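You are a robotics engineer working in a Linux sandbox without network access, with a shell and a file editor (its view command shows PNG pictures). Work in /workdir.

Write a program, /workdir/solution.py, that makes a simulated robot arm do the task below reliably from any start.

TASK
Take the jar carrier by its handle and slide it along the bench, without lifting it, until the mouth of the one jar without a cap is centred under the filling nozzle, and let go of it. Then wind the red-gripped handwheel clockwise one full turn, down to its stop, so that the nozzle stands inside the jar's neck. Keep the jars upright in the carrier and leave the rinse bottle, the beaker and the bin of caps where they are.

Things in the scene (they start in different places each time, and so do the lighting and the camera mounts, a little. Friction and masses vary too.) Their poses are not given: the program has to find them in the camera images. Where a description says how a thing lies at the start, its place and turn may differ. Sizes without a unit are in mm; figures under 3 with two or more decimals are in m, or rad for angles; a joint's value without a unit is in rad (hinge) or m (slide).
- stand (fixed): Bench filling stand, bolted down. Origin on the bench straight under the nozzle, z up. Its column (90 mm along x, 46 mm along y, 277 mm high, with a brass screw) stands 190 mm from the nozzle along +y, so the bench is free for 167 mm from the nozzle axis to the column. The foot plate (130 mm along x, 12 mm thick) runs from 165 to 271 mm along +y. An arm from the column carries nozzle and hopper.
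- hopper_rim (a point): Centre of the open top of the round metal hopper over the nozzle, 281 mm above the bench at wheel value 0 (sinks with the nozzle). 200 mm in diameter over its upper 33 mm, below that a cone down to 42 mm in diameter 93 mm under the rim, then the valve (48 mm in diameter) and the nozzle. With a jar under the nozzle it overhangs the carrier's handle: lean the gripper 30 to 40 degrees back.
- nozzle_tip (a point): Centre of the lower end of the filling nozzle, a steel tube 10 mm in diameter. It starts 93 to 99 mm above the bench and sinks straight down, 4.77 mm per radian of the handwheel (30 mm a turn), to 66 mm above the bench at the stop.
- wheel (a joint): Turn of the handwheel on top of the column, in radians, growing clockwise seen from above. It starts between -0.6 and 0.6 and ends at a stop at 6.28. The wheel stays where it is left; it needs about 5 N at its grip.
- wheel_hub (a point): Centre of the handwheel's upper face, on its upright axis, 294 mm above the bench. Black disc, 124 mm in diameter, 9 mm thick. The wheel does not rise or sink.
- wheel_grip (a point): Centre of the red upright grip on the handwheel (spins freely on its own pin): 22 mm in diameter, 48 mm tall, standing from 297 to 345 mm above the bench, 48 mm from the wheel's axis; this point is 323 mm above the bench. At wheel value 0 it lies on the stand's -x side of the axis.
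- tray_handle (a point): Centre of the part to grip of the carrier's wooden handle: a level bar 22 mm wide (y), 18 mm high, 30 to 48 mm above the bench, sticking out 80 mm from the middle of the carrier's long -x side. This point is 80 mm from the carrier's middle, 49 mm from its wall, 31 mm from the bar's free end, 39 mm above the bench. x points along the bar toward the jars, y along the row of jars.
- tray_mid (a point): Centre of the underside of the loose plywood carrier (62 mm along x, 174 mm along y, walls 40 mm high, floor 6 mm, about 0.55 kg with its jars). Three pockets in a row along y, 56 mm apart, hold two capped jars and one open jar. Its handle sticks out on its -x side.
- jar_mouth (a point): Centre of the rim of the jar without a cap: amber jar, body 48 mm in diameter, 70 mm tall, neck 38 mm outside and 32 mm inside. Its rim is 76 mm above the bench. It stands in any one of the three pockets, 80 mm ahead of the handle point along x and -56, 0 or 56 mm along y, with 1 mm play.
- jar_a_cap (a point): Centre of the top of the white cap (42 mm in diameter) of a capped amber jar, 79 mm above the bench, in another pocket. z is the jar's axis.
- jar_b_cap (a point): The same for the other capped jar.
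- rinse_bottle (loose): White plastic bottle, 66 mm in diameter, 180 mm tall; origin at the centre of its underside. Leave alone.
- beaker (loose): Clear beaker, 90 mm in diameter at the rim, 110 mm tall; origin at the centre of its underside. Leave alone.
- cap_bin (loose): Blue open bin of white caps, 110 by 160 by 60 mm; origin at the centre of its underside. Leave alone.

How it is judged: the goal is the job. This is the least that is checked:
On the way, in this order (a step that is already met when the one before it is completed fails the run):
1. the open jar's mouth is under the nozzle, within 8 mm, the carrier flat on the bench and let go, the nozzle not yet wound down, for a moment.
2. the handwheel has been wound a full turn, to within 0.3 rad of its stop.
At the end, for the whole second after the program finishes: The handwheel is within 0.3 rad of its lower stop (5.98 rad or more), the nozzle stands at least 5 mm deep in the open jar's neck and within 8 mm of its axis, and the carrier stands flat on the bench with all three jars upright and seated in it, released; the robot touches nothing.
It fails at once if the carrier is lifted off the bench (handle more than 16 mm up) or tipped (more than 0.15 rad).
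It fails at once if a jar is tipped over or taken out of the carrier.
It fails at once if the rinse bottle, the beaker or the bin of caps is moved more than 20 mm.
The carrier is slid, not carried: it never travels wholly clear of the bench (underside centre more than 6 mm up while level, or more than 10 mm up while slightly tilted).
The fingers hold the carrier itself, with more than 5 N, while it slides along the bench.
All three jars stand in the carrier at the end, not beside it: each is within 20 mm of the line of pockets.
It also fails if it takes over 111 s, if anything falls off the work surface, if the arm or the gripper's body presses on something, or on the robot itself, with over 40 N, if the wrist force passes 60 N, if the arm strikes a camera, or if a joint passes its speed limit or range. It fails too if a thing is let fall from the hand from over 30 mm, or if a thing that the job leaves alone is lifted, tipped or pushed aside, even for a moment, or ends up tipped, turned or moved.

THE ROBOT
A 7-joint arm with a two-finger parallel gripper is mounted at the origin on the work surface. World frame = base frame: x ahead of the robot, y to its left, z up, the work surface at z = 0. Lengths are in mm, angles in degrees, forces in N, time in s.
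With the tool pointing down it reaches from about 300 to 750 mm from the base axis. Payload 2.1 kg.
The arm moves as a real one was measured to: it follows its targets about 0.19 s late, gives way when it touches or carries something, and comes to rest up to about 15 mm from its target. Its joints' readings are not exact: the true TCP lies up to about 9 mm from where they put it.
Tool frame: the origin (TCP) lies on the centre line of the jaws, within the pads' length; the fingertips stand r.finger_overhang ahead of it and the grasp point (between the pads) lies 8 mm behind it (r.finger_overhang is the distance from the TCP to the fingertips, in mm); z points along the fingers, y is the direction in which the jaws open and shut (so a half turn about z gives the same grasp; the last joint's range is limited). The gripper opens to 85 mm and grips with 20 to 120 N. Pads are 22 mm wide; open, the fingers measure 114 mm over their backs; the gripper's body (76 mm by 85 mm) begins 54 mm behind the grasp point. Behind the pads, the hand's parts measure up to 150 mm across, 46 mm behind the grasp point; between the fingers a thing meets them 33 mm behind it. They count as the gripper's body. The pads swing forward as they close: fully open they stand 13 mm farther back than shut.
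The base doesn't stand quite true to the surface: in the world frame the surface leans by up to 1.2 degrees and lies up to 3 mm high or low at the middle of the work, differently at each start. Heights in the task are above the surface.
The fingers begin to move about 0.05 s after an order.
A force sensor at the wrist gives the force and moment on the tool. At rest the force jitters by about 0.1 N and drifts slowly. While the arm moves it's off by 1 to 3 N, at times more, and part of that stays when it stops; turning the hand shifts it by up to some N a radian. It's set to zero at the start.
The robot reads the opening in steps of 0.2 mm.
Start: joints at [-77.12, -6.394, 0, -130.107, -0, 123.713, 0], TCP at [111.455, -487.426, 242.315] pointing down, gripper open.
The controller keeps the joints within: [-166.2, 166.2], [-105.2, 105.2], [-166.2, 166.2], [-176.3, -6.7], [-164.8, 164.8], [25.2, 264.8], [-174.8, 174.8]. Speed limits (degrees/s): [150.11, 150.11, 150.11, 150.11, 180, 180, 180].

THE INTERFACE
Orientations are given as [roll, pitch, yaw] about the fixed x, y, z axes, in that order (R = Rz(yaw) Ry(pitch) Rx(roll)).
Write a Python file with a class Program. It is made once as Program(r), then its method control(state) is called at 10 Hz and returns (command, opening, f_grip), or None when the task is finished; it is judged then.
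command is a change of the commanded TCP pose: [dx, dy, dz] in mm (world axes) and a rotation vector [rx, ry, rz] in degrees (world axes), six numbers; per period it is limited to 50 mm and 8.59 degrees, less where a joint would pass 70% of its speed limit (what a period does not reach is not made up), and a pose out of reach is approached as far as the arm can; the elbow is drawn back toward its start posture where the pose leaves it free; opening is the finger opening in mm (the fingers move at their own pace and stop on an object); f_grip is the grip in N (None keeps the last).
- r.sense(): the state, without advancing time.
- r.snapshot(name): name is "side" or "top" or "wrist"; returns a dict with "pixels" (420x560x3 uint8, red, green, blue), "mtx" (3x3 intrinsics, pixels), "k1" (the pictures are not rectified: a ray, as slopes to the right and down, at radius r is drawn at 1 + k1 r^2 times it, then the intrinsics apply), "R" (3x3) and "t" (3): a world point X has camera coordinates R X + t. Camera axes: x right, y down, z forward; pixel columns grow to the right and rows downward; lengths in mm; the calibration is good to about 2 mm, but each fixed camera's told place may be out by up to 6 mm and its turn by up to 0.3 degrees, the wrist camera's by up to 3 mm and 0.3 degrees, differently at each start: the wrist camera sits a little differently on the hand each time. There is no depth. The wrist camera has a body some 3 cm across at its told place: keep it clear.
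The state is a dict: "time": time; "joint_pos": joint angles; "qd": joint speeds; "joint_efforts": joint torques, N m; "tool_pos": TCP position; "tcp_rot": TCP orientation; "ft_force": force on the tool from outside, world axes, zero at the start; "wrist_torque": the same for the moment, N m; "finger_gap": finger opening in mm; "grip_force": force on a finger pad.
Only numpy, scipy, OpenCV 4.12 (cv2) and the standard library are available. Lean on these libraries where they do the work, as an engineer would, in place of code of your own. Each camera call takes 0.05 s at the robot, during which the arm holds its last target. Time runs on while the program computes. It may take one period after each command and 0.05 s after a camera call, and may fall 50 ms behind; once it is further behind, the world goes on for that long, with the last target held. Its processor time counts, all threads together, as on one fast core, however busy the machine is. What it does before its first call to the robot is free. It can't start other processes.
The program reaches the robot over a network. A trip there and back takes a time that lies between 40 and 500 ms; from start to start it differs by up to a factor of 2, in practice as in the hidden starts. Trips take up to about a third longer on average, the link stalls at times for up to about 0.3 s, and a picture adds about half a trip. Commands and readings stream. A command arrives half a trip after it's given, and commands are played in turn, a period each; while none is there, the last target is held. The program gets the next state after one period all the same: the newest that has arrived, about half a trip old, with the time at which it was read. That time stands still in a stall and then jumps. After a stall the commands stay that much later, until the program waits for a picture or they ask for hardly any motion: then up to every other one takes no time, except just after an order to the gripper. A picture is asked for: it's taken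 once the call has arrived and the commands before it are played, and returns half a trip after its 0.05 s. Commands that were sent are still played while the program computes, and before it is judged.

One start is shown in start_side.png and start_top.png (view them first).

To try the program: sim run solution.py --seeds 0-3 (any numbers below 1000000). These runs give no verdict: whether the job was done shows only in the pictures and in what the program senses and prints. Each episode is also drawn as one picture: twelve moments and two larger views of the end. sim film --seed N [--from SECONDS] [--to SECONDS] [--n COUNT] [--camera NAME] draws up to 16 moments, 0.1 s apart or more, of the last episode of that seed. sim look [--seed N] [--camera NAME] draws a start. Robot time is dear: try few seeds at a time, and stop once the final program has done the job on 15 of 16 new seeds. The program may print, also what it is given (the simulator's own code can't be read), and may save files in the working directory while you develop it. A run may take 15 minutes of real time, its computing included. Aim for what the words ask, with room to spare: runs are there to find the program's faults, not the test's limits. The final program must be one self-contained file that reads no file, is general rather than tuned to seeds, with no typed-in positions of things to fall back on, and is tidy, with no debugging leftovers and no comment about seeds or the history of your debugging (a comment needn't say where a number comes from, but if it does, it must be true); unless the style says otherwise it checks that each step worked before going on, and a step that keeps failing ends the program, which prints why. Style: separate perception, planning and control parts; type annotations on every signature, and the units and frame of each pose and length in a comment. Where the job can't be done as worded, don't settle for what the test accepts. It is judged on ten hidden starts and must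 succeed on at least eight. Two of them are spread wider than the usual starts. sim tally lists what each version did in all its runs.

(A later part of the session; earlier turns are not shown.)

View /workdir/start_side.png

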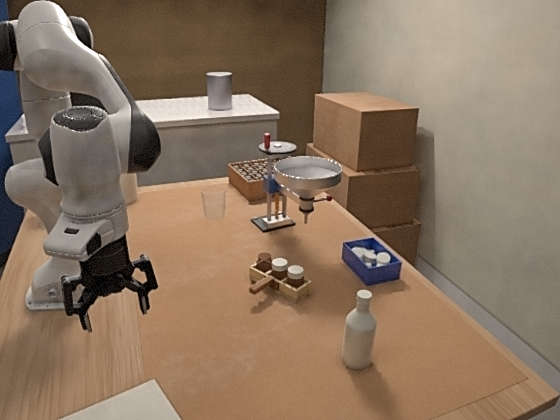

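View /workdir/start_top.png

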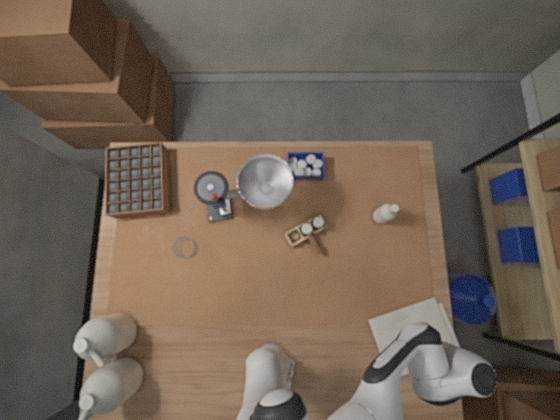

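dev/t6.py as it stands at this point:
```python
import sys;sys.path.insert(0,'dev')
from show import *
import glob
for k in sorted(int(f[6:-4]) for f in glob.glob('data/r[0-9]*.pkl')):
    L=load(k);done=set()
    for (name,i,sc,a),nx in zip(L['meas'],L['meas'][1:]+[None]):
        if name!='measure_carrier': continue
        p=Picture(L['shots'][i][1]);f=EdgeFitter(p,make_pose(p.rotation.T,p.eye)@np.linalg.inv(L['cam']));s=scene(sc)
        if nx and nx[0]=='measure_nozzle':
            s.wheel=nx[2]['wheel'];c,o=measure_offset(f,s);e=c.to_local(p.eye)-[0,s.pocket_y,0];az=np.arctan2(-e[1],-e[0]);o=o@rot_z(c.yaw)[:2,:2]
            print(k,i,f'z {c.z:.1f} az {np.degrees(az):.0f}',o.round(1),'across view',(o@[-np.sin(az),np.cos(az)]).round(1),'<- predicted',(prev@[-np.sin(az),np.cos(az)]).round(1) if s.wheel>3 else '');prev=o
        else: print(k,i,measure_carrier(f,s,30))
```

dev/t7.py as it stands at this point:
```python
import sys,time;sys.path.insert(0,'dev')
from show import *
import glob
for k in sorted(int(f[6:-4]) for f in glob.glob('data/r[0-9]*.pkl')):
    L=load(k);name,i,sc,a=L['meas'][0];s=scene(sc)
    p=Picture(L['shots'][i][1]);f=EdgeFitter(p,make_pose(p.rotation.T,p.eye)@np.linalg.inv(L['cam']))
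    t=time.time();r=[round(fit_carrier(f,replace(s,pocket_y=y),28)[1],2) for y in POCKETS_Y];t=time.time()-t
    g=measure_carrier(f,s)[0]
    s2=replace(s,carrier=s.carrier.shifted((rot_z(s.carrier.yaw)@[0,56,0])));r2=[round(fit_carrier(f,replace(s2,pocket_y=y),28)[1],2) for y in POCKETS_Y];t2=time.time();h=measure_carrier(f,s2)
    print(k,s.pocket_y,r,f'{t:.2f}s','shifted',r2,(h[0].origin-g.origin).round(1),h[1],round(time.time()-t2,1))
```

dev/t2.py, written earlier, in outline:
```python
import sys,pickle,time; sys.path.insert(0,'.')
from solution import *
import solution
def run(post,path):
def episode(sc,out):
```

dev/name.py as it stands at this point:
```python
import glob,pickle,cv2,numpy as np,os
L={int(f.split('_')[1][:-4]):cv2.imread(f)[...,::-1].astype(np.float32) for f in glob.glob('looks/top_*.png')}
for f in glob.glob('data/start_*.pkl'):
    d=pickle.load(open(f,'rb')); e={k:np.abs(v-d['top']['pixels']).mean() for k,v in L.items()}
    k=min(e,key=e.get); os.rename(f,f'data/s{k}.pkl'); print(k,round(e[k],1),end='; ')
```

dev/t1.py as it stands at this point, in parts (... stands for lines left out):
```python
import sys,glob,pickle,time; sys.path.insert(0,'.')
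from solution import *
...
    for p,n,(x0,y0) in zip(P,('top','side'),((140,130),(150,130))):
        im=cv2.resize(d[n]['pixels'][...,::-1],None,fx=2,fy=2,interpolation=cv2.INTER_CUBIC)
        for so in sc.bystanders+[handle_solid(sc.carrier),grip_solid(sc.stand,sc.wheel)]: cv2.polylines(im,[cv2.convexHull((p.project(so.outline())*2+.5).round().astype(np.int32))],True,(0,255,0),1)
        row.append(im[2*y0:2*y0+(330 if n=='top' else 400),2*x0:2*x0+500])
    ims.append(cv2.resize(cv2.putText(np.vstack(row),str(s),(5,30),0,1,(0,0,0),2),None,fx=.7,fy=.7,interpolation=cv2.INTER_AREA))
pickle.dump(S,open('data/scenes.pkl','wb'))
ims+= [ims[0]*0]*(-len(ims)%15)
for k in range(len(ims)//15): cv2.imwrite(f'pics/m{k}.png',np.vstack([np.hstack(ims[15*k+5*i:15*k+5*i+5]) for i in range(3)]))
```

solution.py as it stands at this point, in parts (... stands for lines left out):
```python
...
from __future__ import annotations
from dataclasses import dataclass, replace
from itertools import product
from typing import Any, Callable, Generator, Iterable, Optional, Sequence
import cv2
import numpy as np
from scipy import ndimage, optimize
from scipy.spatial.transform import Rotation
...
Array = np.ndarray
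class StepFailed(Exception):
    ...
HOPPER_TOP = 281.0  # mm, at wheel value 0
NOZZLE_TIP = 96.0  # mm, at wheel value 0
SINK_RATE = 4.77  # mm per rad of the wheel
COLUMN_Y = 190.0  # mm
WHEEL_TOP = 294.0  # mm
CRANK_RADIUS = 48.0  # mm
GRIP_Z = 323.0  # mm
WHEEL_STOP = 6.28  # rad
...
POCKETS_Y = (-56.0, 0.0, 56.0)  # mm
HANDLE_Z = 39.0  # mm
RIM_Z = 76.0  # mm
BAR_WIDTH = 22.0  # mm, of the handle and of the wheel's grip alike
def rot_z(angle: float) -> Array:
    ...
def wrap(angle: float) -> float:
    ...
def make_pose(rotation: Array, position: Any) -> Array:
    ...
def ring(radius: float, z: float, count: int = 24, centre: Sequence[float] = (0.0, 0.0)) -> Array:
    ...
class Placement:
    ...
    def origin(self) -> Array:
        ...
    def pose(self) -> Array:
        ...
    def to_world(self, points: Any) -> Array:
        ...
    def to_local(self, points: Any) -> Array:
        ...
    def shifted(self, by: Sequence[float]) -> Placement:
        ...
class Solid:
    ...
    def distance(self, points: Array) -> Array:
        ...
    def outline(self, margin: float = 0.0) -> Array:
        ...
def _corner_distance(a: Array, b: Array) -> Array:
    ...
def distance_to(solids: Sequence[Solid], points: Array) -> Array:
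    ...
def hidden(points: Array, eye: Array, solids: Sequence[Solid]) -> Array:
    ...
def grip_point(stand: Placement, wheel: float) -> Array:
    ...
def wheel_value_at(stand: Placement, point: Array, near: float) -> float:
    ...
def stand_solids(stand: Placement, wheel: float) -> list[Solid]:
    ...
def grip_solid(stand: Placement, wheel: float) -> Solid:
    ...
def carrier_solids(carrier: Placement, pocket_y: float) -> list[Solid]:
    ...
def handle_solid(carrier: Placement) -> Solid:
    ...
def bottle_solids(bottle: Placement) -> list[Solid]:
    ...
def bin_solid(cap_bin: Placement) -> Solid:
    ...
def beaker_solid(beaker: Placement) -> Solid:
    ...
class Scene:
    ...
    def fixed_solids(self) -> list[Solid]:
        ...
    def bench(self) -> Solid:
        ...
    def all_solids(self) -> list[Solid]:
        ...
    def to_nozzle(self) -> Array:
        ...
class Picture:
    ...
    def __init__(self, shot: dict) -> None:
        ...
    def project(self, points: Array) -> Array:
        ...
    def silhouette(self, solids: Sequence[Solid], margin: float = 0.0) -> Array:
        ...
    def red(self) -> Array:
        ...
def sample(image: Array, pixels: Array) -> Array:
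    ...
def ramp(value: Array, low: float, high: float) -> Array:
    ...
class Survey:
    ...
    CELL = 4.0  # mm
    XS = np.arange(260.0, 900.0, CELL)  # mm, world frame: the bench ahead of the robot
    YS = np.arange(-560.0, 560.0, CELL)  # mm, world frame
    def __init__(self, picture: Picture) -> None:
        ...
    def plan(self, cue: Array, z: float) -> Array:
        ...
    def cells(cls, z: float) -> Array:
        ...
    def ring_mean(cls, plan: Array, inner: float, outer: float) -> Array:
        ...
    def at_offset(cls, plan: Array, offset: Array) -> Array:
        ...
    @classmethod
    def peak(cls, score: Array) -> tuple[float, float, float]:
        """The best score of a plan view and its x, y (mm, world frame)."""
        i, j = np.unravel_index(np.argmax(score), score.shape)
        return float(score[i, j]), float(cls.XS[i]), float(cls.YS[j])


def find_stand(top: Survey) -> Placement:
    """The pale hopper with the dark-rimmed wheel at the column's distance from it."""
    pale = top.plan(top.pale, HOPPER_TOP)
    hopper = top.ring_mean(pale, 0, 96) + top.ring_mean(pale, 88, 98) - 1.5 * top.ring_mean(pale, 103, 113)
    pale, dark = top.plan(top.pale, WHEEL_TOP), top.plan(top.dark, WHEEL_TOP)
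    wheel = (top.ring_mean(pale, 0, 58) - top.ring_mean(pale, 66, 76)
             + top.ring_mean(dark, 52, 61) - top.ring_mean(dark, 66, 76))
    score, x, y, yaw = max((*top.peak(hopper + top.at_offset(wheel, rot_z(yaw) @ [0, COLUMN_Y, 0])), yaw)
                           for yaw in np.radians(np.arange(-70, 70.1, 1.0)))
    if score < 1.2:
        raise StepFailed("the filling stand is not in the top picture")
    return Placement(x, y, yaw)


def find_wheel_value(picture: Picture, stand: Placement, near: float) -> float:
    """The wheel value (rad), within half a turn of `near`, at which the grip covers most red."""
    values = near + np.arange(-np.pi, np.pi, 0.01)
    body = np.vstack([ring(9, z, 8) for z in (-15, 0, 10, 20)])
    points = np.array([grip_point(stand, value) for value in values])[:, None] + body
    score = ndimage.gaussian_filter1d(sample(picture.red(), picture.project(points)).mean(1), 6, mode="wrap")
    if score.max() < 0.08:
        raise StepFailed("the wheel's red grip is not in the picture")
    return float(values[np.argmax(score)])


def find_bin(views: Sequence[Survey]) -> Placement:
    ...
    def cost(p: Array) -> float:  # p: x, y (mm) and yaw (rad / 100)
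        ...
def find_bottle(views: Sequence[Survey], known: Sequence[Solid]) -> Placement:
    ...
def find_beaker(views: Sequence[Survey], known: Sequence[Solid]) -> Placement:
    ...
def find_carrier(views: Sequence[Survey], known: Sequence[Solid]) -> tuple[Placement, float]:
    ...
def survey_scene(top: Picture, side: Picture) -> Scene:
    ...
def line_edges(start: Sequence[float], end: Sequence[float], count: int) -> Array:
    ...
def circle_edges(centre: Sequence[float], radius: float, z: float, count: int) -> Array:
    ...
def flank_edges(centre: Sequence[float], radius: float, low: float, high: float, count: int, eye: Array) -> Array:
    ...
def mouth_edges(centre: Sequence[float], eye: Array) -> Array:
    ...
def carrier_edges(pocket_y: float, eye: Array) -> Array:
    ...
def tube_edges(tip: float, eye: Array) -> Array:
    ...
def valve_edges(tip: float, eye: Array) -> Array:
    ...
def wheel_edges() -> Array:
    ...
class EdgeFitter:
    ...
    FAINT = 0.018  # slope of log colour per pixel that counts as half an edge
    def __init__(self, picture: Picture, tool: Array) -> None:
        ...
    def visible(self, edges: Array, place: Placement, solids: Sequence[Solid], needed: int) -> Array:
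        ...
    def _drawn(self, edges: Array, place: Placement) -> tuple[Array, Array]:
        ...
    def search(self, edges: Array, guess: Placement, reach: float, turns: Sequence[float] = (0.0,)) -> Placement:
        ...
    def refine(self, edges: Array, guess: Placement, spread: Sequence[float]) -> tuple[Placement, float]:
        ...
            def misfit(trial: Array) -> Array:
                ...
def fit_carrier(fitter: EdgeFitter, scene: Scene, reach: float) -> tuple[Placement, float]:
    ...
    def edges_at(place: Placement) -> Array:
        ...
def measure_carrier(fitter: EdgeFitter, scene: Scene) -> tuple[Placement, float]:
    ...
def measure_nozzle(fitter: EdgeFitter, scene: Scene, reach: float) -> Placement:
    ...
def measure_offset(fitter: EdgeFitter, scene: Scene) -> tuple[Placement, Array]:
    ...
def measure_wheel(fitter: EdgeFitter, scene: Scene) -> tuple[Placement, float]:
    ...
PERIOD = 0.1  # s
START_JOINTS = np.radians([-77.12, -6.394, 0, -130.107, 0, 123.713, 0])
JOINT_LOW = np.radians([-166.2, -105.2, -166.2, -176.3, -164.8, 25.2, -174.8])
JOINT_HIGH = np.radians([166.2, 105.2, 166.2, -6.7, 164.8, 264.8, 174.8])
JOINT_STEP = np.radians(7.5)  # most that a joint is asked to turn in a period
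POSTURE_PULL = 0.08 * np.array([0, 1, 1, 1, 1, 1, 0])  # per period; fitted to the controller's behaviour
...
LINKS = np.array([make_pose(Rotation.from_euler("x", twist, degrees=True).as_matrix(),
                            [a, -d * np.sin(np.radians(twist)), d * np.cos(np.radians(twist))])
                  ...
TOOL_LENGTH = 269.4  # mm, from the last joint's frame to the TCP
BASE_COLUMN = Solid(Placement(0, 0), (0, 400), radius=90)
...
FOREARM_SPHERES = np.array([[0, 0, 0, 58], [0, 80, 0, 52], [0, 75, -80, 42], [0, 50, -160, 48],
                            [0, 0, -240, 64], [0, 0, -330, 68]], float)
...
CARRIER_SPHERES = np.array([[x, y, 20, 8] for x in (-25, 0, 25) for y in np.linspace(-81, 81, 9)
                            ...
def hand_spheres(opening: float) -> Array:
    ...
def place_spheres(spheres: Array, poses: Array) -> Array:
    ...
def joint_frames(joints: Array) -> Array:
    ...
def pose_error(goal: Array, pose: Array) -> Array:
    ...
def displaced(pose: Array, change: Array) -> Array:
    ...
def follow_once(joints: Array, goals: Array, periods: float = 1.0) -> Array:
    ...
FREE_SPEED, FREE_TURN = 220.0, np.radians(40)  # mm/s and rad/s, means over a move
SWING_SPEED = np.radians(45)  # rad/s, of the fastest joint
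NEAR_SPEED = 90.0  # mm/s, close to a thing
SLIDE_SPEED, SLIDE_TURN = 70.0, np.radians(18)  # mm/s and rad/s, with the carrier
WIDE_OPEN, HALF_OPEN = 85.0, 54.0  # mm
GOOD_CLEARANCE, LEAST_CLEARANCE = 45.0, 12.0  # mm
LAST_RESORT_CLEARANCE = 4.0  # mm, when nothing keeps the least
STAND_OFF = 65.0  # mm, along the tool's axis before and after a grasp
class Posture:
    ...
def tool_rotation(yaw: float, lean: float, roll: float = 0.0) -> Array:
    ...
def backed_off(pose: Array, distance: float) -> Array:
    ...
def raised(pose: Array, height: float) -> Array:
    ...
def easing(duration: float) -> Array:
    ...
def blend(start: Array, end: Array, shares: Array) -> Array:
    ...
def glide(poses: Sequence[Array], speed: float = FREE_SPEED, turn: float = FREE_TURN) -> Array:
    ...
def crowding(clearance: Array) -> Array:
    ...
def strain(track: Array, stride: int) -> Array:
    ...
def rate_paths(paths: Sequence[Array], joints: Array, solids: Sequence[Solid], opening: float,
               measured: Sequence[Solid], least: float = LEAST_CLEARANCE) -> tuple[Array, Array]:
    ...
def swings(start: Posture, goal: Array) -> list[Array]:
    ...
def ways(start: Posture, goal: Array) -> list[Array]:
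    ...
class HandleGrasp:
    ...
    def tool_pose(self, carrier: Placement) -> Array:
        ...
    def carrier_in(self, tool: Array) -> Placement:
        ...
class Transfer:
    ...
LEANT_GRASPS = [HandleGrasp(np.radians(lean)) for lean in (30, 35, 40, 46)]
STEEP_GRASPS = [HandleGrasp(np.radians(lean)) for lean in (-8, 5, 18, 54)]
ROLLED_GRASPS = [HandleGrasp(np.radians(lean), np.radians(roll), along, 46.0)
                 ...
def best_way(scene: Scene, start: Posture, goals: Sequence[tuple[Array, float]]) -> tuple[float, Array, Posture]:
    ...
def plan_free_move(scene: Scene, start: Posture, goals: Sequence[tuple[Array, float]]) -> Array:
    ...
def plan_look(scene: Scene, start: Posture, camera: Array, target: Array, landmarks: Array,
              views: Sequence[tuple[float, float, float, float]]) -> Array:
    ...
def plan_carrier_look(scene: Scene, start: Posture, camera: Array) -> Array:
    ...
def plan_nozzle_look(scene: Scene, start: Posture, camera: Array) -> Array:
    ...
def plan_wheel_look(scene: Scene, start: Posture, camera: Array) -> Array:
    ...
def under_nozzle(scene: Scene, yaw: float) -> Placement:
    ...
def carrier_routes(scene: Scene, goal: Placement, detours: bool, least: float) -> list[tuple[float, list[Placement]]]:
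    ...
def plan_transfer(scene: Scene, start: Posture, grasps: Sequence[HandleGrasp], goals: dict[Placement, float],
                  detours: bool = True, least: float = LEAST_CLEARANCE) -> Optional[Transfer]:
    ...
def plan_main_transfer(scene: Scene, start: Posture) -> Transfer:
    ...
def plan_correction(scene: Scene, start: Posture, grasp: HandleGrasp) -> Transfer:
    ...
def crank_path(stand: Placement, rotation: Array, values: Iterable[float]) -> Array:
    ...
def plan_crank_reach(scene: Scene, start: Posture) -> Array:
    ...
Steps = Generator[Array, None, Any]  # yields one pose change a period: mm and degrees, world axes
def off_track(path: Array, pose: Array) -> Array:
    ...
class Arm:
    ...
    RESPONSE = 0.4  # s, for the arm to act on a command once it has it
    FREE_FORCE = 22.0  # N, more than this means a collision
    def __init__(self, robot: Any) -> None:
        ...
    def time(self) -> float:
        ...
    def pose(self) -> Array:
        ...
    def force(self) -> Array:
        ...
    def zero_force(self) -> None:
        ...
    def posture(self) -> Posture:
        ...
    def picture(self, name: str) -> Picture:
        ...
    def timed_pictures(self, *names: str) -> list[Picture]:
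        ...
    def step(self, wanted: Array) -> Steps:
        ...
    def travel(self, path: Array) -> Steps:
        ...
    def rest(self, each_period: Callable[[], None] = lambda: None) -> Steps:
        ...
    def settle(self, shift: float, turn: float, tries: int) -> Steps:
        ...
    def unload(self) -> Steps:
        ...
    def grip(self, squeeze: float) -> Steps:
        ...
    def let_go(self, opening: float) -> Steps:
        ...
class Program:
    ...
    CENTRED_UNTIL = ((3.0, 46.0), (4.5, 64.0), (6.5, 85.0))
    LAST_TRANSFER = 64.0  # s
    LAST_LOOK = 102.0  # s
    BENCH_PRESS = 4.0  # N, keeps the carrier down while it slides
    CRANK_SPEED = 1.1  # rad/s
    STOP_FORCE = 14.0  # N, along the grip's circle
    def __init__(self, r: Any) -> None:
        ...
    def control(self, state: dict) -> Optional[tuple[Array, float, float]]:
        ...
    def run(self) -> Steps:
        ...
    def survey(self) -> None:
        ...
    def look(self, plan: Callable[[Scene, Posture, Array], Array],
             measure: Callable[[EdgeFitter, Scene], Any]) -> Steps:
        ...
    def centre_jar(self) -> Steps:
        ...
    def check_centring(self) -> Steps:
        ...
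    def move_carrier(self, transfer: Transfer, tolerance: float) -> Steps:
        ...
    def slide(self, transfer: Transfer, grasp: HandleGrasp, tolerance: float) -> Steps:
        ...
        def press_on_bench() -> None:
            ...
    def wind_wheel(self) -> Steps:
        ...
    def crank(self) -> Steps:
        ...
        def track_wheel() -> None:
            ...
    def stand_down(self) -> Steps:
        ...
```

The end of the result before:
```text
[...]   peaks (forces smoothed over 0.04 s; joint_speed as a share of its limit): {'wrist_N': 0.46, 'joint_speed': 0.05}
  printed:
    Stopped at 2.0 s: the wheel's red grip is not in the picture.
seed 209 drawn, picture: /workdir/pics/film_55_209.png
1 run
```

```bash
cd /workdir && ls data | grep -E '209|run_'; python3 - <<'E'
import sys,pickle,glob; sys.path.insert(0,'.')
from solution import *
import solution as S
d=pickle.load(open('data/s209.pkl','rb')); p=Picture(d['top']); v=Survey(p); st=find_stand(v); print(st)
im=cv2.resize(d['top']['pixels'][...,::-1],None,fx=8,fy=8,interpolation=cv2.INTER_NEAREST)
for P in (ring(100,281,60),ring(62,294,40,(0,190)),ring(48,323,30,(0,190))):
    for u in p.project(st.to_world(P))*8+3.5: cv2.circle(im,tuple(u.round().astype(int)),2,(0,255,0),-1)
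red=cv2.resize((p.red()*255).astype(np.uint8),None,fx=8,fy=8,interpolation=cv2.INTER_NEAREST)
sl=np.s_[8*150:8*240,8*205:8*335]
cv2.imwrite('pics/m0.png',np.vstack([im[sl],np.dstack([red]*3)[sl]]))
def sc(p,stand):
    values=np.arange(-np.pi,np.pi,0.01); body=np.vstack([ring(9,z,8) for z in (-15,0,10,20)])
    pts=np.array([grip_point(stand,x) for x in values])[:,None]+body
    s=ndimage.gaussian_filter1d(sample(p.red(),p.project(pts)).mean(1),6,mode='wrap'); return f'{s.max():.2f} at {values[s.argmax()]:.2f}'
for s in sorted(int(f[6:-4]) for f in glob.glob('data/s[0-9]*.pkl')):
    d=pickle.load(open(f'data/s{s}.pkl','rb')); p=Picture(d['top']); st=find_stand(Survey(p)); print(s,sc(p,st),'side',sc(Picture(d['side']),st))
E
```

View /workdir/pics/m0.png

```text
r209.pkl
s209.pkl
Placement(x=628.0, y=-72.0, yaw=np.float64(0.20943951023931956), z=0.0)
0 0.52 at 0.46 side 0.76 at 0.14
1 0.36 at -0.20 side 0.64 at -0.52
2 0.25 at 0.18 side 0.54 at 0.26
3 0.27 at -0.50 side 0.48 at -0.51
4 0.72 at 0.19 side 0.97 at 0.13
6 0.44 at 0.65 side 0.82 at 0.78
8 0.59 at 0.45 side 0.65 at 0.34
9 0.23 at 0.35 side 0.31 at 0.43
12 0.53 at -0.13 side 0.42 at 0.13
16 0.46 at 0.25 side 0.82 at 0.26
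18 0.41 at 0.66 side 0.71 at 0.48
22 0.34 at -0.00 side 0.40 at -0.27
23 0.37 at 0.22 side 0.38 at 0.19
24 0.31 at 0.09 side 0.63 at -0.29
29 0.29 at -0.45 side 0.45 at -0.54
30 0.59 at 0.36 side 0.75 at -0.18
31 0.69 at 0.23 side 0.27 at 0.42
33 0.49 at 0.22 side 0.51 at -0.11
35 0.23 at -0.49 side 0.55 at -0.32
41 0.48 at 0.46 side 0.56 at 0.05
42 0.36 at -0.49 side 0.75 at -0.48
46 0.32 at 0.65 side 0.67 at 0.35
47 0.34 at 0.51 side 0.50 at 0.19
48 0.45 at 0.28 side 0.55 at 0.12
50 0.56 at -0.33 side 0.61 at -0.38
54 0.43 at -0.55 side 0.82 at -0.41
61 0.46 at -0.07 side 0.61 at -0.08
65 0.51 at 0.57 side 0.60 at -0.00
67 0.53 at 0.18 side 0.79 at -0.28
100 0.33 at 0.63 side 0.68 at 0.15
101 0.57 at -0.26 side 0.67 at -0.23
102 0.36 at 0.28 side 0.67 at -0.20
103 0.49 at 0.49 side 0.54 at 0.44
200 0.65 at 0.12 side 0.74 at -0.09
209 0.00 at -3.14 side 0.43 at 2.53
```

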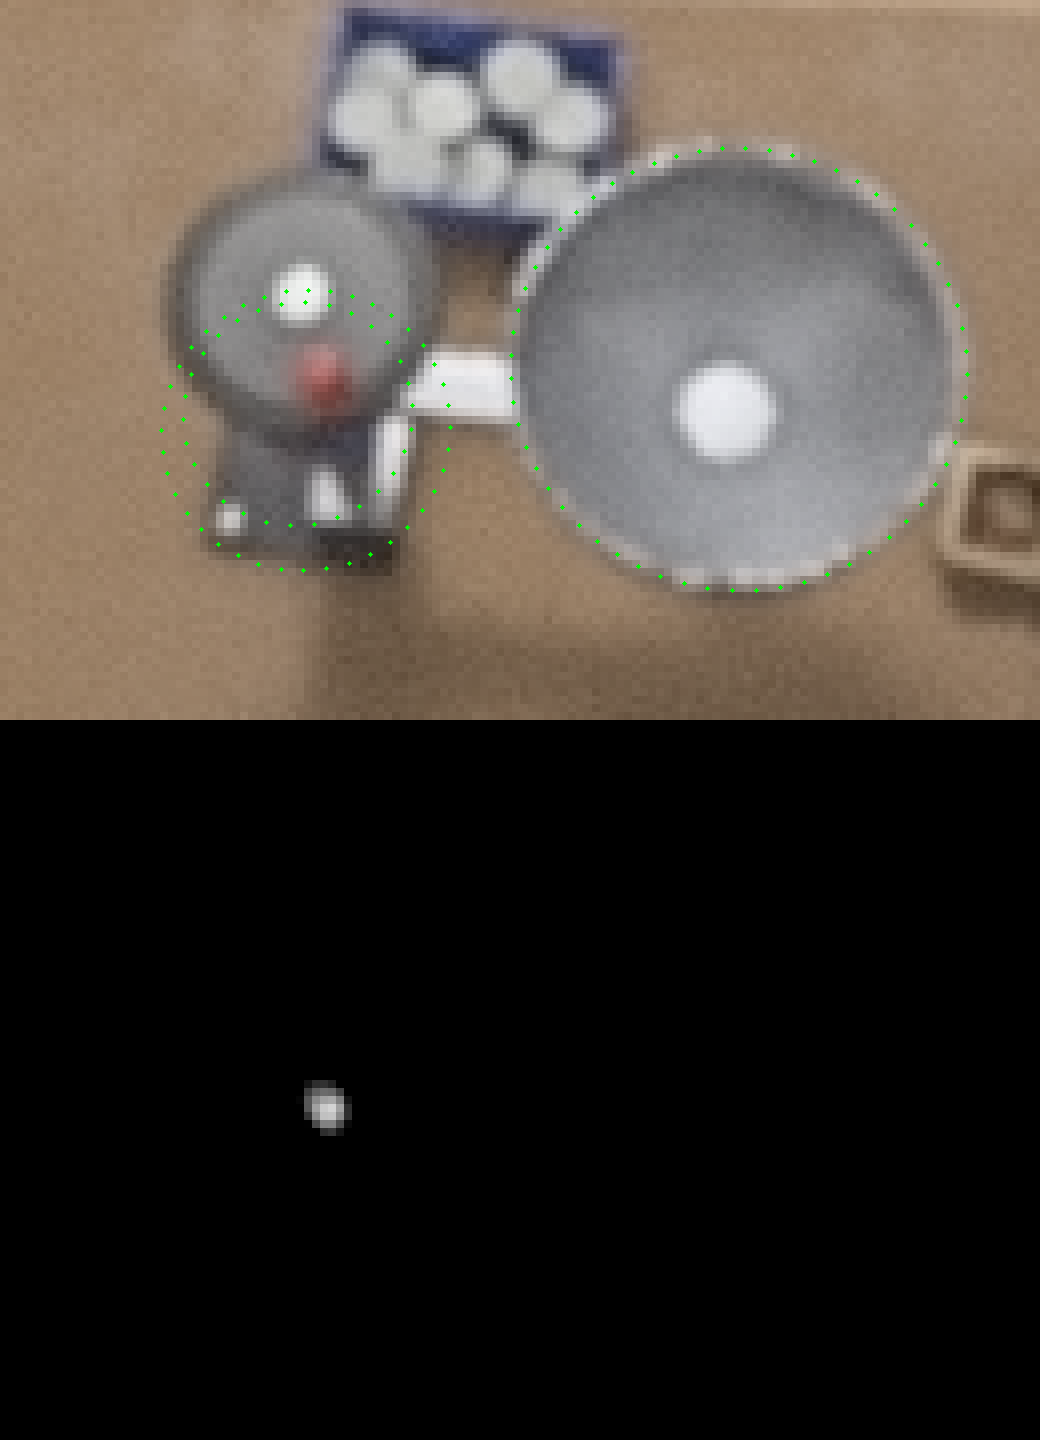

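```bash
cd /workdir && cp solution.py dev/sol_v8.py && time (for s in $(seq 300 399); do f=$(sim look --seed $s --camera top | awk '{print $2}'); mv $f looks/top_$s.png; done); ls looks | grep -c top_; python3 -c "
import cv2;print(cv2.imread('looks/top_300.png').shape)"
```

```bash
cd /workdir && python3 - <<'E'
s=open('solution.py').read()
old=s[s.index('def find_stand('):s.index('def find_wheel_value(')]
new='''def find_stand(top: Survey) -> Placement:
    """The pale hopper, the dark-rimmed wheel at the column's distance from it, and the red grip near its start."""
    pale = top.plan(top.pale, HOPPER_TOP)
    hopper = top.ring_mean(pale, 0, 96) + top.ring_mean(pale, 88, 98) - 1.5 * top.ring_mean(pale, 103, 113)
    pale, dark = top.plan(top.pale, WHEEL_TOP), top.plan(top.dark, WHEEL_TOP)
    wheel = (top.ring_mean(pale, 0, 58) - top.ring_mean(pale, 66, 76)
             + top.ring_mean(dark, 52, 61) - top.ring_mean(dark, 66, 76))
    grip = ramp(top.ring_mean(top.plan(top.picture.red(), GRIP_Z), 0, 18), 0.0, 0.08)
    found = []
    for yaw in np.radians(np.arange(-70, 70.1, 1.0)):
        stand = Placement(0, 0, yaw)
        on_crank = np.max([top.at_offset(grip, grip_point(stand, value)) for value in (-0.6, -0.2, 0.2, 0.6)], 0)
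        found.append((*top.peak(hopper + top.at_offset(wheel, stand.to_world([0, COLUMN_Y, 0])) + on_crank), yaw))
    score, x, y, yaw = max(found)
    if score < 1.8:
        raise StepFailed("the filling stand is not in the top picture")
    return Placement(x, y, yaw)


'''
open('solution.py','w').write(s.replace(old,new))
E
cat > dev/t6.py <<'E'
import sys,pickle,glob,time; sys.path[:0]=['.','dev']
from solution import *
import sol_v8 as O
ref=pickle.load(open('data/s0.pkl','rb'))['top']
cap=[]
op=Survey.peak.__func__
def pk(cls,score): r=op(cls,score); cap.append(r[0]); return r
Survey.peak=classmethod(pk)
def sc(p,stand):
    values=np.arange(-np.pi,np.pi,0.01); body=np.vstack([ring(9,z,8) for z in (-15,0,10,20)])
    pts=np.array([grip_point(stand,x) for x in values])[:,None]+body
    s=ndimage.gaussian_filter1d(sample(p.red(),p.project(pts)).mean(1),6,mode='wrap'); return s.max(),values[s.argmax()]
ims=[];rows=[]
for s in sorted(int(f[10:-4]) for f in glob.glob('looks/top_*.png')):
    try: d=pickle.load(open(f'data/s{s}.pkl','rb'))['top']
    except FileNotFoundError: d=dict(ref,pixels=cv2.imread(f'looks/top_{s}.png')[...,::-1])
    p=Picture(d); v=Survey(p); cap.clear(); t=time.process_time()
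    try: st=find_stand(v)
    except StepFailed: print(s,'FAIL',max(cap)); continue
    t=time.process_time()-t
    o=O.find_stand(O.Survey(O.Picture(d))); r,w=sc(p,st); rows.append((max(cap),r,w,t))
    if abs(o.yaw-st.yaw)>.02 or r<.2 or abs(w)>.75: print(s,f'{max(cap):.2f} dyaw {np.degrees(o.yaw-st.yaw):.0f} red {r:.2f} w {w:.2f}')
    im=cv2.resize(np.ascontiguousarray(d['pixels'][...,::-1]),None,fx=2,fy=2,interpolation=cv2.INTER_CUBIC)
    for u in p.project(st.to_world(ring(62,294,20,(0,190))))*2+.5: cv2.circle(im,tuple(u.round().astype(int)),1,(0,255,0),-1)
    c=(p.project(st.to_world([[0,190,294]]))[0]*2).astype(int); ims.append(cv2.putText(im[c[1]-50:c[1]+50,c[0]-50:c[0]+50].copy(),str(s),(0,12),0,.4,(255,255,255)))
print(len(rows),np.min(rows,0).round(2),np.max(rows,0).round(2))
ims+=[ims[0]*0]*(-len(ims)%15); cv2.imwrite('pics/m0.png',np.vstack([np.hstack(ims[i:i+15]) for i in range(0,len(ims),15)]))
E
OMP_NUM_THREADS=1 python3 dev/t6.py
```

View /workdir/pics/m0.png

```text
178
(420, 560, 3)

real	3m4.171s
user	0m2.686s
sys	0m0.758s
```

```text
63 3.03 dyaw 0 red 0.15 w -0.45
71 3.09 dyaw 0 red 0.12 w -0.47
209 2.94 dyaw 17 red 0.24 w -0.36
322 3.43 dyaw 0 red 0.17 w 0.15
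326 3.45 dyaw 0 red 0.19 w 0.01
329 3.69 dyaw 0 red 0.16 w -0.06
334 3.14 dyaw 18 red 0.31 w -0.26
338 3.05 dyaw 0 red 0.18 w 0.25
340 3.22 dyaw 0 red 0.14 w 0.48
367 3.47 dyaw 0 red 0.19 w 0.56
178 [ 2.87  0.12 -0.64  0.13] [3.91 0.72 0.66 0.18]
```

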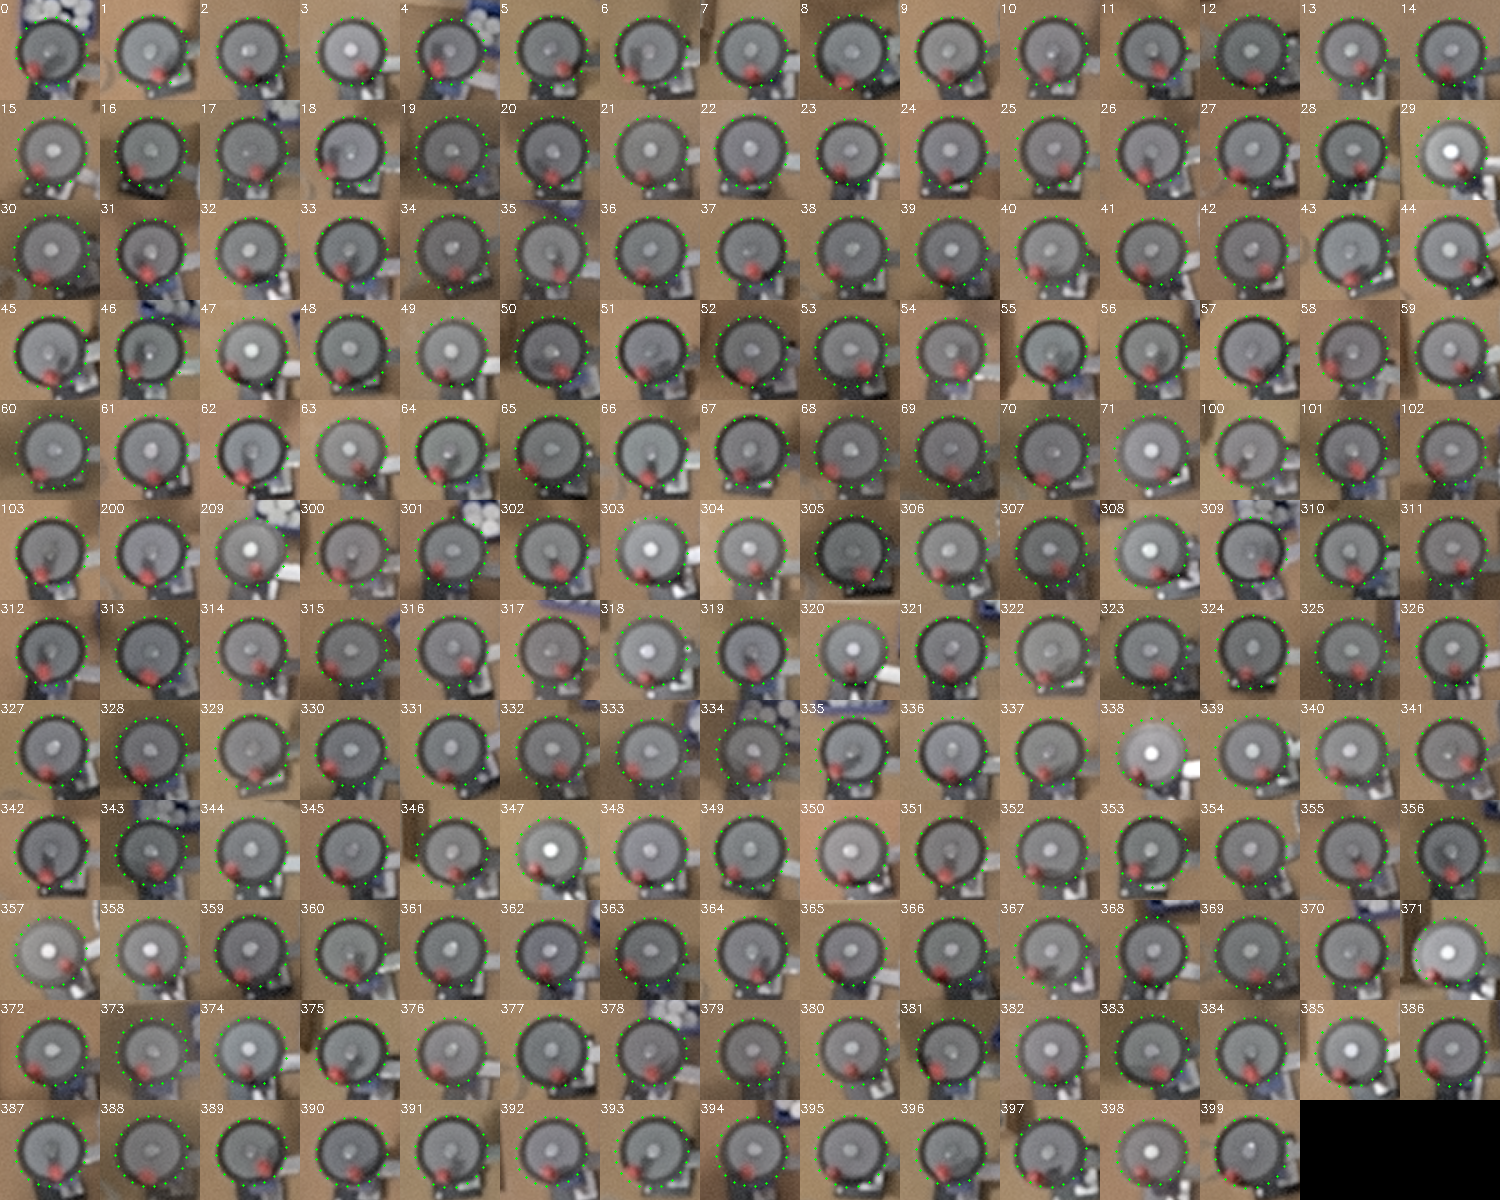

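```bash
cd /workdir && sed -i 's/if score.max() < 0.08:/if score.max() < 0.04:/' solution.py && python3 - <<'E'
import sys,pickle,glob; sys.path.insert(0,'.')
from solution import *
np.set_printoptions(precision=3,suppress=True)
for n in ('top','side'):
    D=[pickle.load(open(f,'rb'))[n] for f in sorted(glob.glob('data/s[0-9]*.pkl'))]
    E=np.array([Picture(d).eye for d in D]); print(n,E.mean(0),E.std(0),np.std([d['mtx'][0][0] for d in D]),np.std([d['mtx'][0][2] for d in D]),np.mean([d['k1'] for d in D]),np.std([d['k1'] for d in D]),np.degrees(np.std([Rotation.from_matrix(np.array(d['R'])@np.array(D[0]['R']).T).as_rotvec() for d in D],0)))
E
time (for s in $(seq 300 399); do f=$(sim look --seed $s --camera side | awk '{print $2}'); mv $f looks/side_$s.png; done)
```

```text
top [ 355.784  -26.436 1326.853] [18.303 14.539 12.085] 5.684341886080802e-14 5.684341886080802e-14 -0.009425192735249714 0.0 [0.962 0.813 2.799]
side [  193.244 -1105.116   708.029] [16.126 11.032 16.688] 5.684341886080802e-14 5.684341886080802e-14 -0.1388705569000138 2.7755575615628914e-17 [0.873 0.905 1.022]

real	3m12.483s
user	0m2.853s
sys	0m0.817s
```

```bash
cd /workdir && cat > dev/t7.py <<'E'
import sys,pickle,glob,time; sys.path[:0]=['.','dev']
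from solution import *
sift=cv2.SIFT_create(contrastThreshold=0.015); cl=cv2.createCLAHE(2.0,(4,4))
def feats(px): return sift.detectAndCompute(cl.apply(cv2.cvtColor(np.ascontiguousarray(px),cv2.COLOR_RGB2GRAY)),None)
cal={}
for n in ('top','side'):
    D=[pickle.load(open(f'data/s{s}.pkl','rb'))[n] for s in (0,1,2,3,4,6,8,9,12,18)]; refs=[]
    K=np.array(D[0]['mtx']); dist=np.array([D[0]['k1'],0,0,0]); eye=np.mean([Picture(d).eye for d in D],0)
    for d in D:
        k,de=feats(d['pixels']); p=Picture(d); uv=np.array([x.pt for x in k])
        r=np.c_[cv2.undistortPoints(uv[:,None],K,dist)[:,0],np.ones(len(uv))]@p.rotation; X=p.eye+r*(-p.eye[2]/r[:,2:])
        ok=(r[:,2]<0)&(X[:,0]>-150)&(X[:,0]<930)&(abs(X[:,1])<720); refs.append((X[ok],de[ok]))
    for s in [24,50,100]+list(range(300,400)):
        real=pickle.load(open(f'data/s{s}.pkl','rb'))[n] if s<300 else None
        px=real['pixels'] if real else cv2.imread(f'looks/{n}_{s}.png')[...,::-1].copy()
        k,de=feats(px); X=[];U=[]
        for Xr,dr in refs:
            for a,b in cv2.BFMatcher().knnMatch(dr,de,k=2):
                if a.distance<.7*b.distance: X.append(Xr[a.queryIdx]);U.append(k[a.trainIdx].pt)
        X=np.array(X);U=np.array(U); r0=Rotation.from_matrix(D[0]['R']).as_rotvec()
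        def res(v):
            R=Rotation.from_rotvec(v[:3]).as_matrix(); return np.r_[(cv2.projectPoints(X,v[:3],-R@(eye+v[3:]),K,dist)[0][:,0]-U).ravel(),v[3:]/10]
        v=np.r_[r0,0,0,0]
        for fs in (20,5,1.5): v=optimize.least_squares(res,v,loss='cauchy',f_scale=fs,x_scale=[.01]*3+[10]*3).x
        R=Rotation.from_rotvec(v[:3]).as_matrix(); d=dict(D[0],pixels=px,R=R,t=-R@(eye+v[3:]))
        if real: P=np.array([[600,0,300.],[550,-300,40],[800,0,30]]); print(n,s,(Picture(d).project(P)-Picture(real).project(P)).round(1).tolist())
        else: cal.setdefault(s,{})[n]=d
pickle.dump(cal,open('data/pseudo.pkl','wb'))
E
OMP_NUM_THREADS=1 python3 dev/t7.py
cat > dev/t8.py <<'E'
import sys,pickle; sys.path[:0]=['.','dev']
from solution import *
import t2
ims=[];S={}
for s,d in pickle.load(open('data/pseudo.pkl','rb')).items():
    P=[Picture(d['top']),Picture(d['side'])]
    try: sc=survey_scene(*P)
    except StepFailed as e: print(s,'SURVEY',e); continue
    p=P[0]; im=cv2.resize(d['top']['pixels'][...,::-1].copy(),None,fx=2,fy=2,interpolation=cv2.INTER_CUBIC)
    for so in sc.bystanders+[handle_solid(sc.carrier)]: cv2.polylines(im,[cv2.convexHull((p.project(so.outline())*2+.5).round().astype(np.int32))],True,(0,255,0),1)
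    cv2.circle(im,tuple((p.project(sc.carrier.to_world([0,sc.pocket_y,76]))*2).round().astype(int)),4,(255,255,0),-1)
    ims.append(cv2.resize(cv2.putText(im[280:600,320:860].copy(),str(s),(5,30),0,1,(0,0,0),2),None,fx=.55,fy=.55,interpolation=cv2.INTER_AREA))
    S[s]=pickle.loads(pickle.dumps(sc)); out=[]
    try: t2.episode(sc,out)
    except StepFailed as e: out.append('FAIL '+str(e))
    if any('FAIL' in o for o in out) or len(out)>3: print(s,' | '.join(out)[:200])
pickle.dump(S,open('data/scenes2.pkl','wb'))
ims+=[ims[0]*0]*(-len(ims)%35)
for k in range(len(ims)//35): cv2.imwrite(f'pics/m{k}.png',np.vstack([np.hstack(ims[35*k+5*i:35*k+5*i+5]) for i in range(7)]))
E
OMP_NUM_THREADS=1 python3 dev/t8.py
```

```text
top 24 [[-2.0, 2.5], [-2.5, 2.2], [-2.3, 2.6]]
top 50 [[0.5, -0.0], [0.8, 1.5], [0.6, 2.1]]
top 100 [[0.5, -0.8], [1.6, 0.8], [1.8, 0.9]]
side 24 [[-1.8, 2.4], [-7.5, -2.9], [-8.5, 1.3]]
side 50 [[-1.1, 8.8], [-6.8, 8.1], [-9.5, 7.0]]
side 100 [[-8.9, 1.8], [-8.8, -0.9], [-9.6, -2.7]]
304 FAIL no safe way to take the carrier by its handle and slide it under the nozzle
313 lean46 roll0 yaw21 5.7s c32 q56[121. 149.][146. 152.] q4 -144 | V2 d312 el28 | REPLANNED | wheel 5.4s [  20.   -7.    6. -122.    0.  127.    1.] T=28 cpu=3.3
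315 FAIL no safe way to take the carrier by its handle and slide it under the nozzle
349 lean-8 roll30 yaw30 3.5s c40 q56[ 22. 120.][  3. 109.] q4 -107 | lean46 roll0 yaw45 1.8s c6 q56[ 82. 137.][ 78. 135.] q4 -151 | V2 d312 el28 | wheel 6.6s [   8.  -16.    8. -127.    2.  112.    2.] T=
350 FAIL no safe way to take the carrier by its handle and slide it under the nozzle
354 SURVEY the bin of caps is not in the pictures
374 lean5 roll0 yaw32 3.1s c23 q56[ -1. 166.][  3. 151.] q4 -125 | lean46 roll0 yaw47 2.3s c8 q56[ 77. 142.][ 77. 143.] q4 -131 | V2 d312 el28 | wheel 5.7s [   3.   -5.    6. -120.    1.  127.    0.] T=25
381 lean5 roll0 yaw3 2.2s c30 q56[ -1. 167.][  0. 161.] q4 -141 | lean46 roll0 yaw14 1.9s c20 q56[142. 150.][120. 152.] q4 -126 | V2 d312 el28 | wheel 7.4s [   4.    9.    4. -102.   -1.  123.    3.] T=28
392 lean5 roll0 yaw18 2.1s c22 q56[  1. 166.][  2. 161.] q4 -141 | lean40 roll0 yaw49 2.0s c11 q56[124. 155.][ 91. 149.] q4 -133 | V2 d312 el28 | wheel 6.4s [  18.    5.    5. -107.   -1.  124.    2.] T=2
396 lean46 roll0 yaw-2 5.1s c31 q56[ 64. 138.][148. 158.] q4 -127 | V2 d317 el27 | REPLANNED | wheel 3.7s [   4.    7.    2. -107.   21.  131.  -55.] T=24 cpu=2.5
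398 FAIL no safe way to take the carrier by its handle and slide it under the nozzle
```

View /workdir/pics/m0.png

```bash
cd /workdir && python3 - <<'E'
import sys,pickle; sys.path[:0]=['.','dev']
from solution import *
D=pickle.load(open('data/pseudo.pkl','rb')); S=pickle.load(open('data/scenes2.pkl','rb')); rows=[]
for s in (304,315,350,354,398):
    row=[]
    for n,(x0,y0) in (('top',(170,130)),('side',(200,130))):
        p=Picture(D[s][n]); im=cv2.resize(D[s][n]['pixels'][...,::-1].copy(),None,fx=2,fy=2,interpolation=cv2.INTER_CUBIC)
        if s in S:
            sc=S[s]
            for so in sc.bystanders+[handle_solid(sc.carrier)]: cv2.polylines(im,[cv2.convexHull((p.project(so.outline())*2+.5).round().astype(np.int32))],True,(0,255,0),1)
        row.append(cv2.putText(im[2*y0:2*y0+320,2*x0:2*x0+480].copy(),str(s),(5,30),0,1,(0,0,0),2))
    rows.append(np.hstack(row))
    if s in S: print(s,sc.stand,sc.carrier,sc.pocket_y,[b.owner for b in sc.bystanders[:2]])
cv2.imwrite('pics/m3.png',np.vstack(rows))
E
```

View /workdir/pics/m3.png

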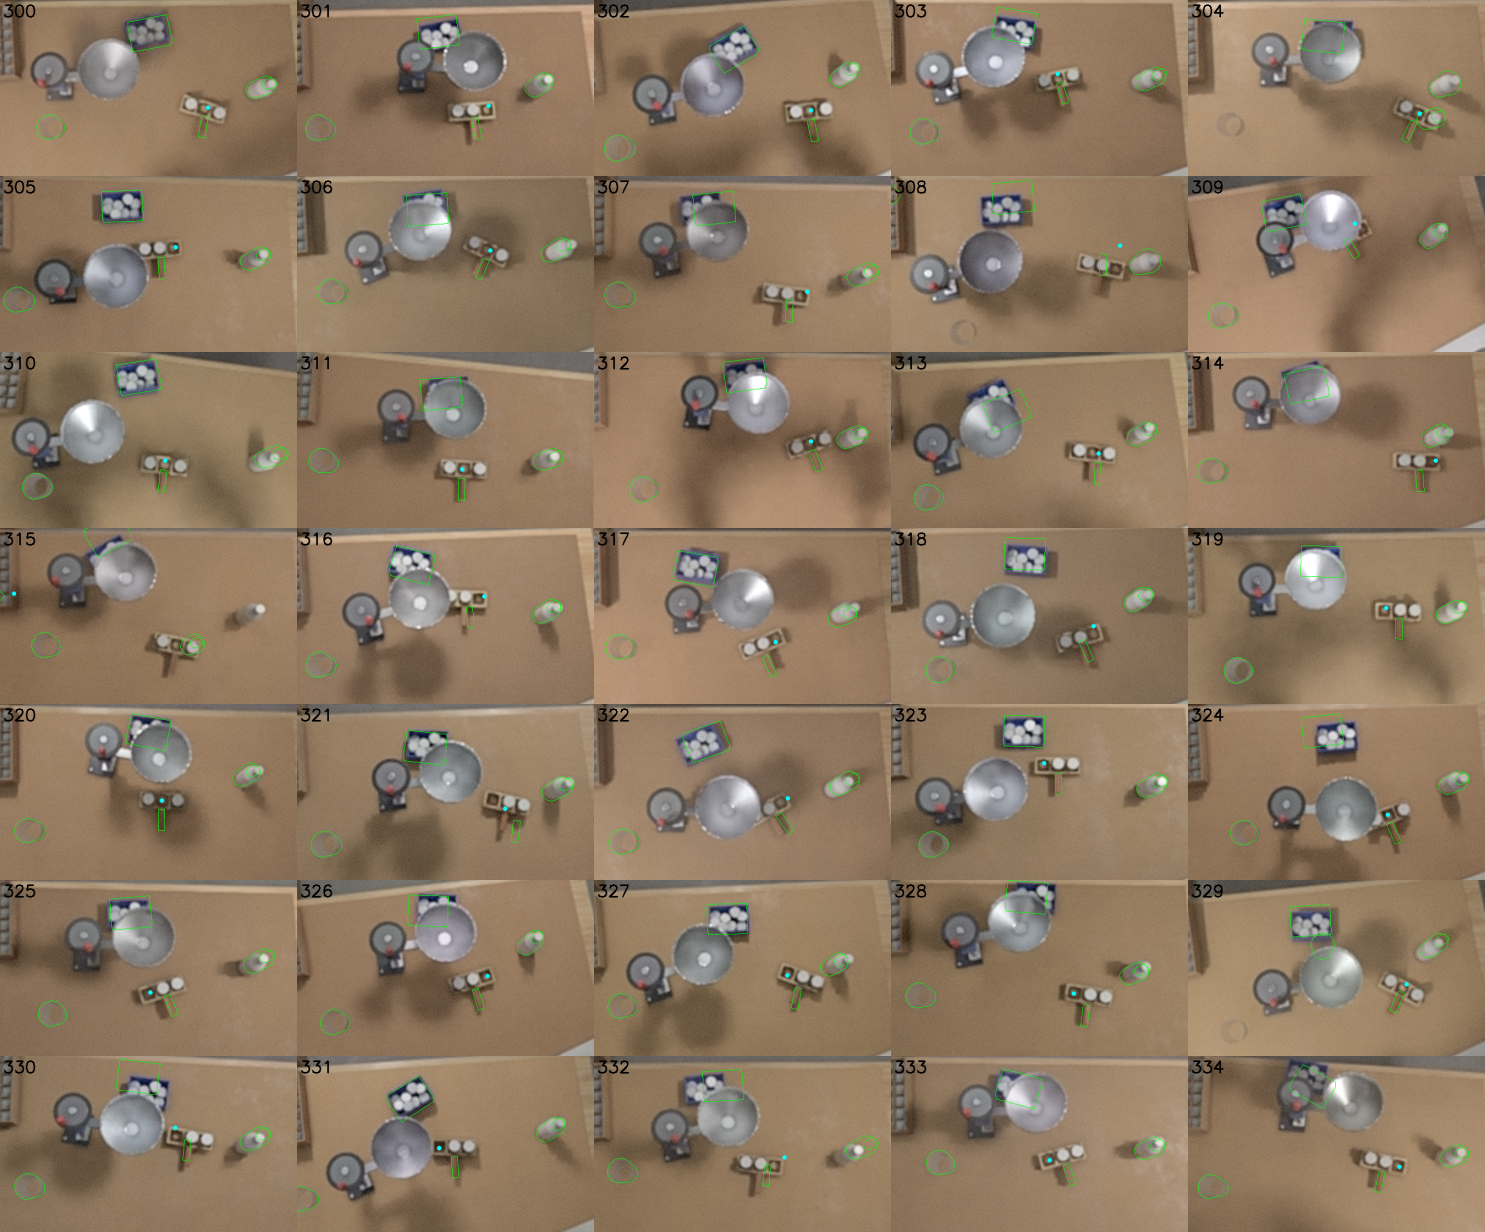

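```text
304 Placement(x=640.0, y=-52.0, yaw=np.float64(-0.017453292519943295), z=0.0) Placement(x=464.0, y=-384.0, yaw=np.float64(-0.4886921905584123), z=0.0) 0.0 [Placement(x=np.float64(785.0729499858978), y=np.float64(-31.12271852854514), yaw=np.float64(-0.11744845129301403), z=0.0), Placement(x=444.0, y=-424.0, yaw=0.0, z=0.0)]
315 Placement(x=688.0, y=12.0, yaw=np.float64(0.03490658503988659), z=0.0) Placement(x=696.0, y=484.0, yaw=np.float64(-0.6981317007977318), z=0.0) -56.0 [Placement(x=np.float64(920.9332839448105), y=np.float64(90.83381313120066), yaw=np.float64(0.5130990484209462), z=0.0), Placement(x=468.0, y=-232.0, yaw=0.0, z=0.0)]
350 Placement(x=564.0, y=-4.0, yaw=np.float64(0.2617993877991494), z=0.0) Placement(x=892.0, y=488.0, yaw=np.float64(0.2792526803190927), z=0.0) -56.0 [Placement(x=np.float64(824.6679947901334), y=np.float64(-46.73361140229542), yaw=np.float64(-0.5532665126030794), z=0.0), Placement(x=608.0, y=-488.0, yaw=0.0, z=0.0)]
398 Placement(x=672.0, y=32.0, yaw=np.float64(0.03490658503988659), z=0.0) Placement(x=544.0, y=-284.0, yaw=np.float64(0.3490658503988659), z=0.0) 0.0 [Placement(x=np.float64(729.8598438571673), y=np.float64(-79.76544192243946), yaw=np.float64(0.00925519583047544), z=0.0), Placement(x=628.0, y=-496.0, yaw=0.0, z=0.0)]
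```

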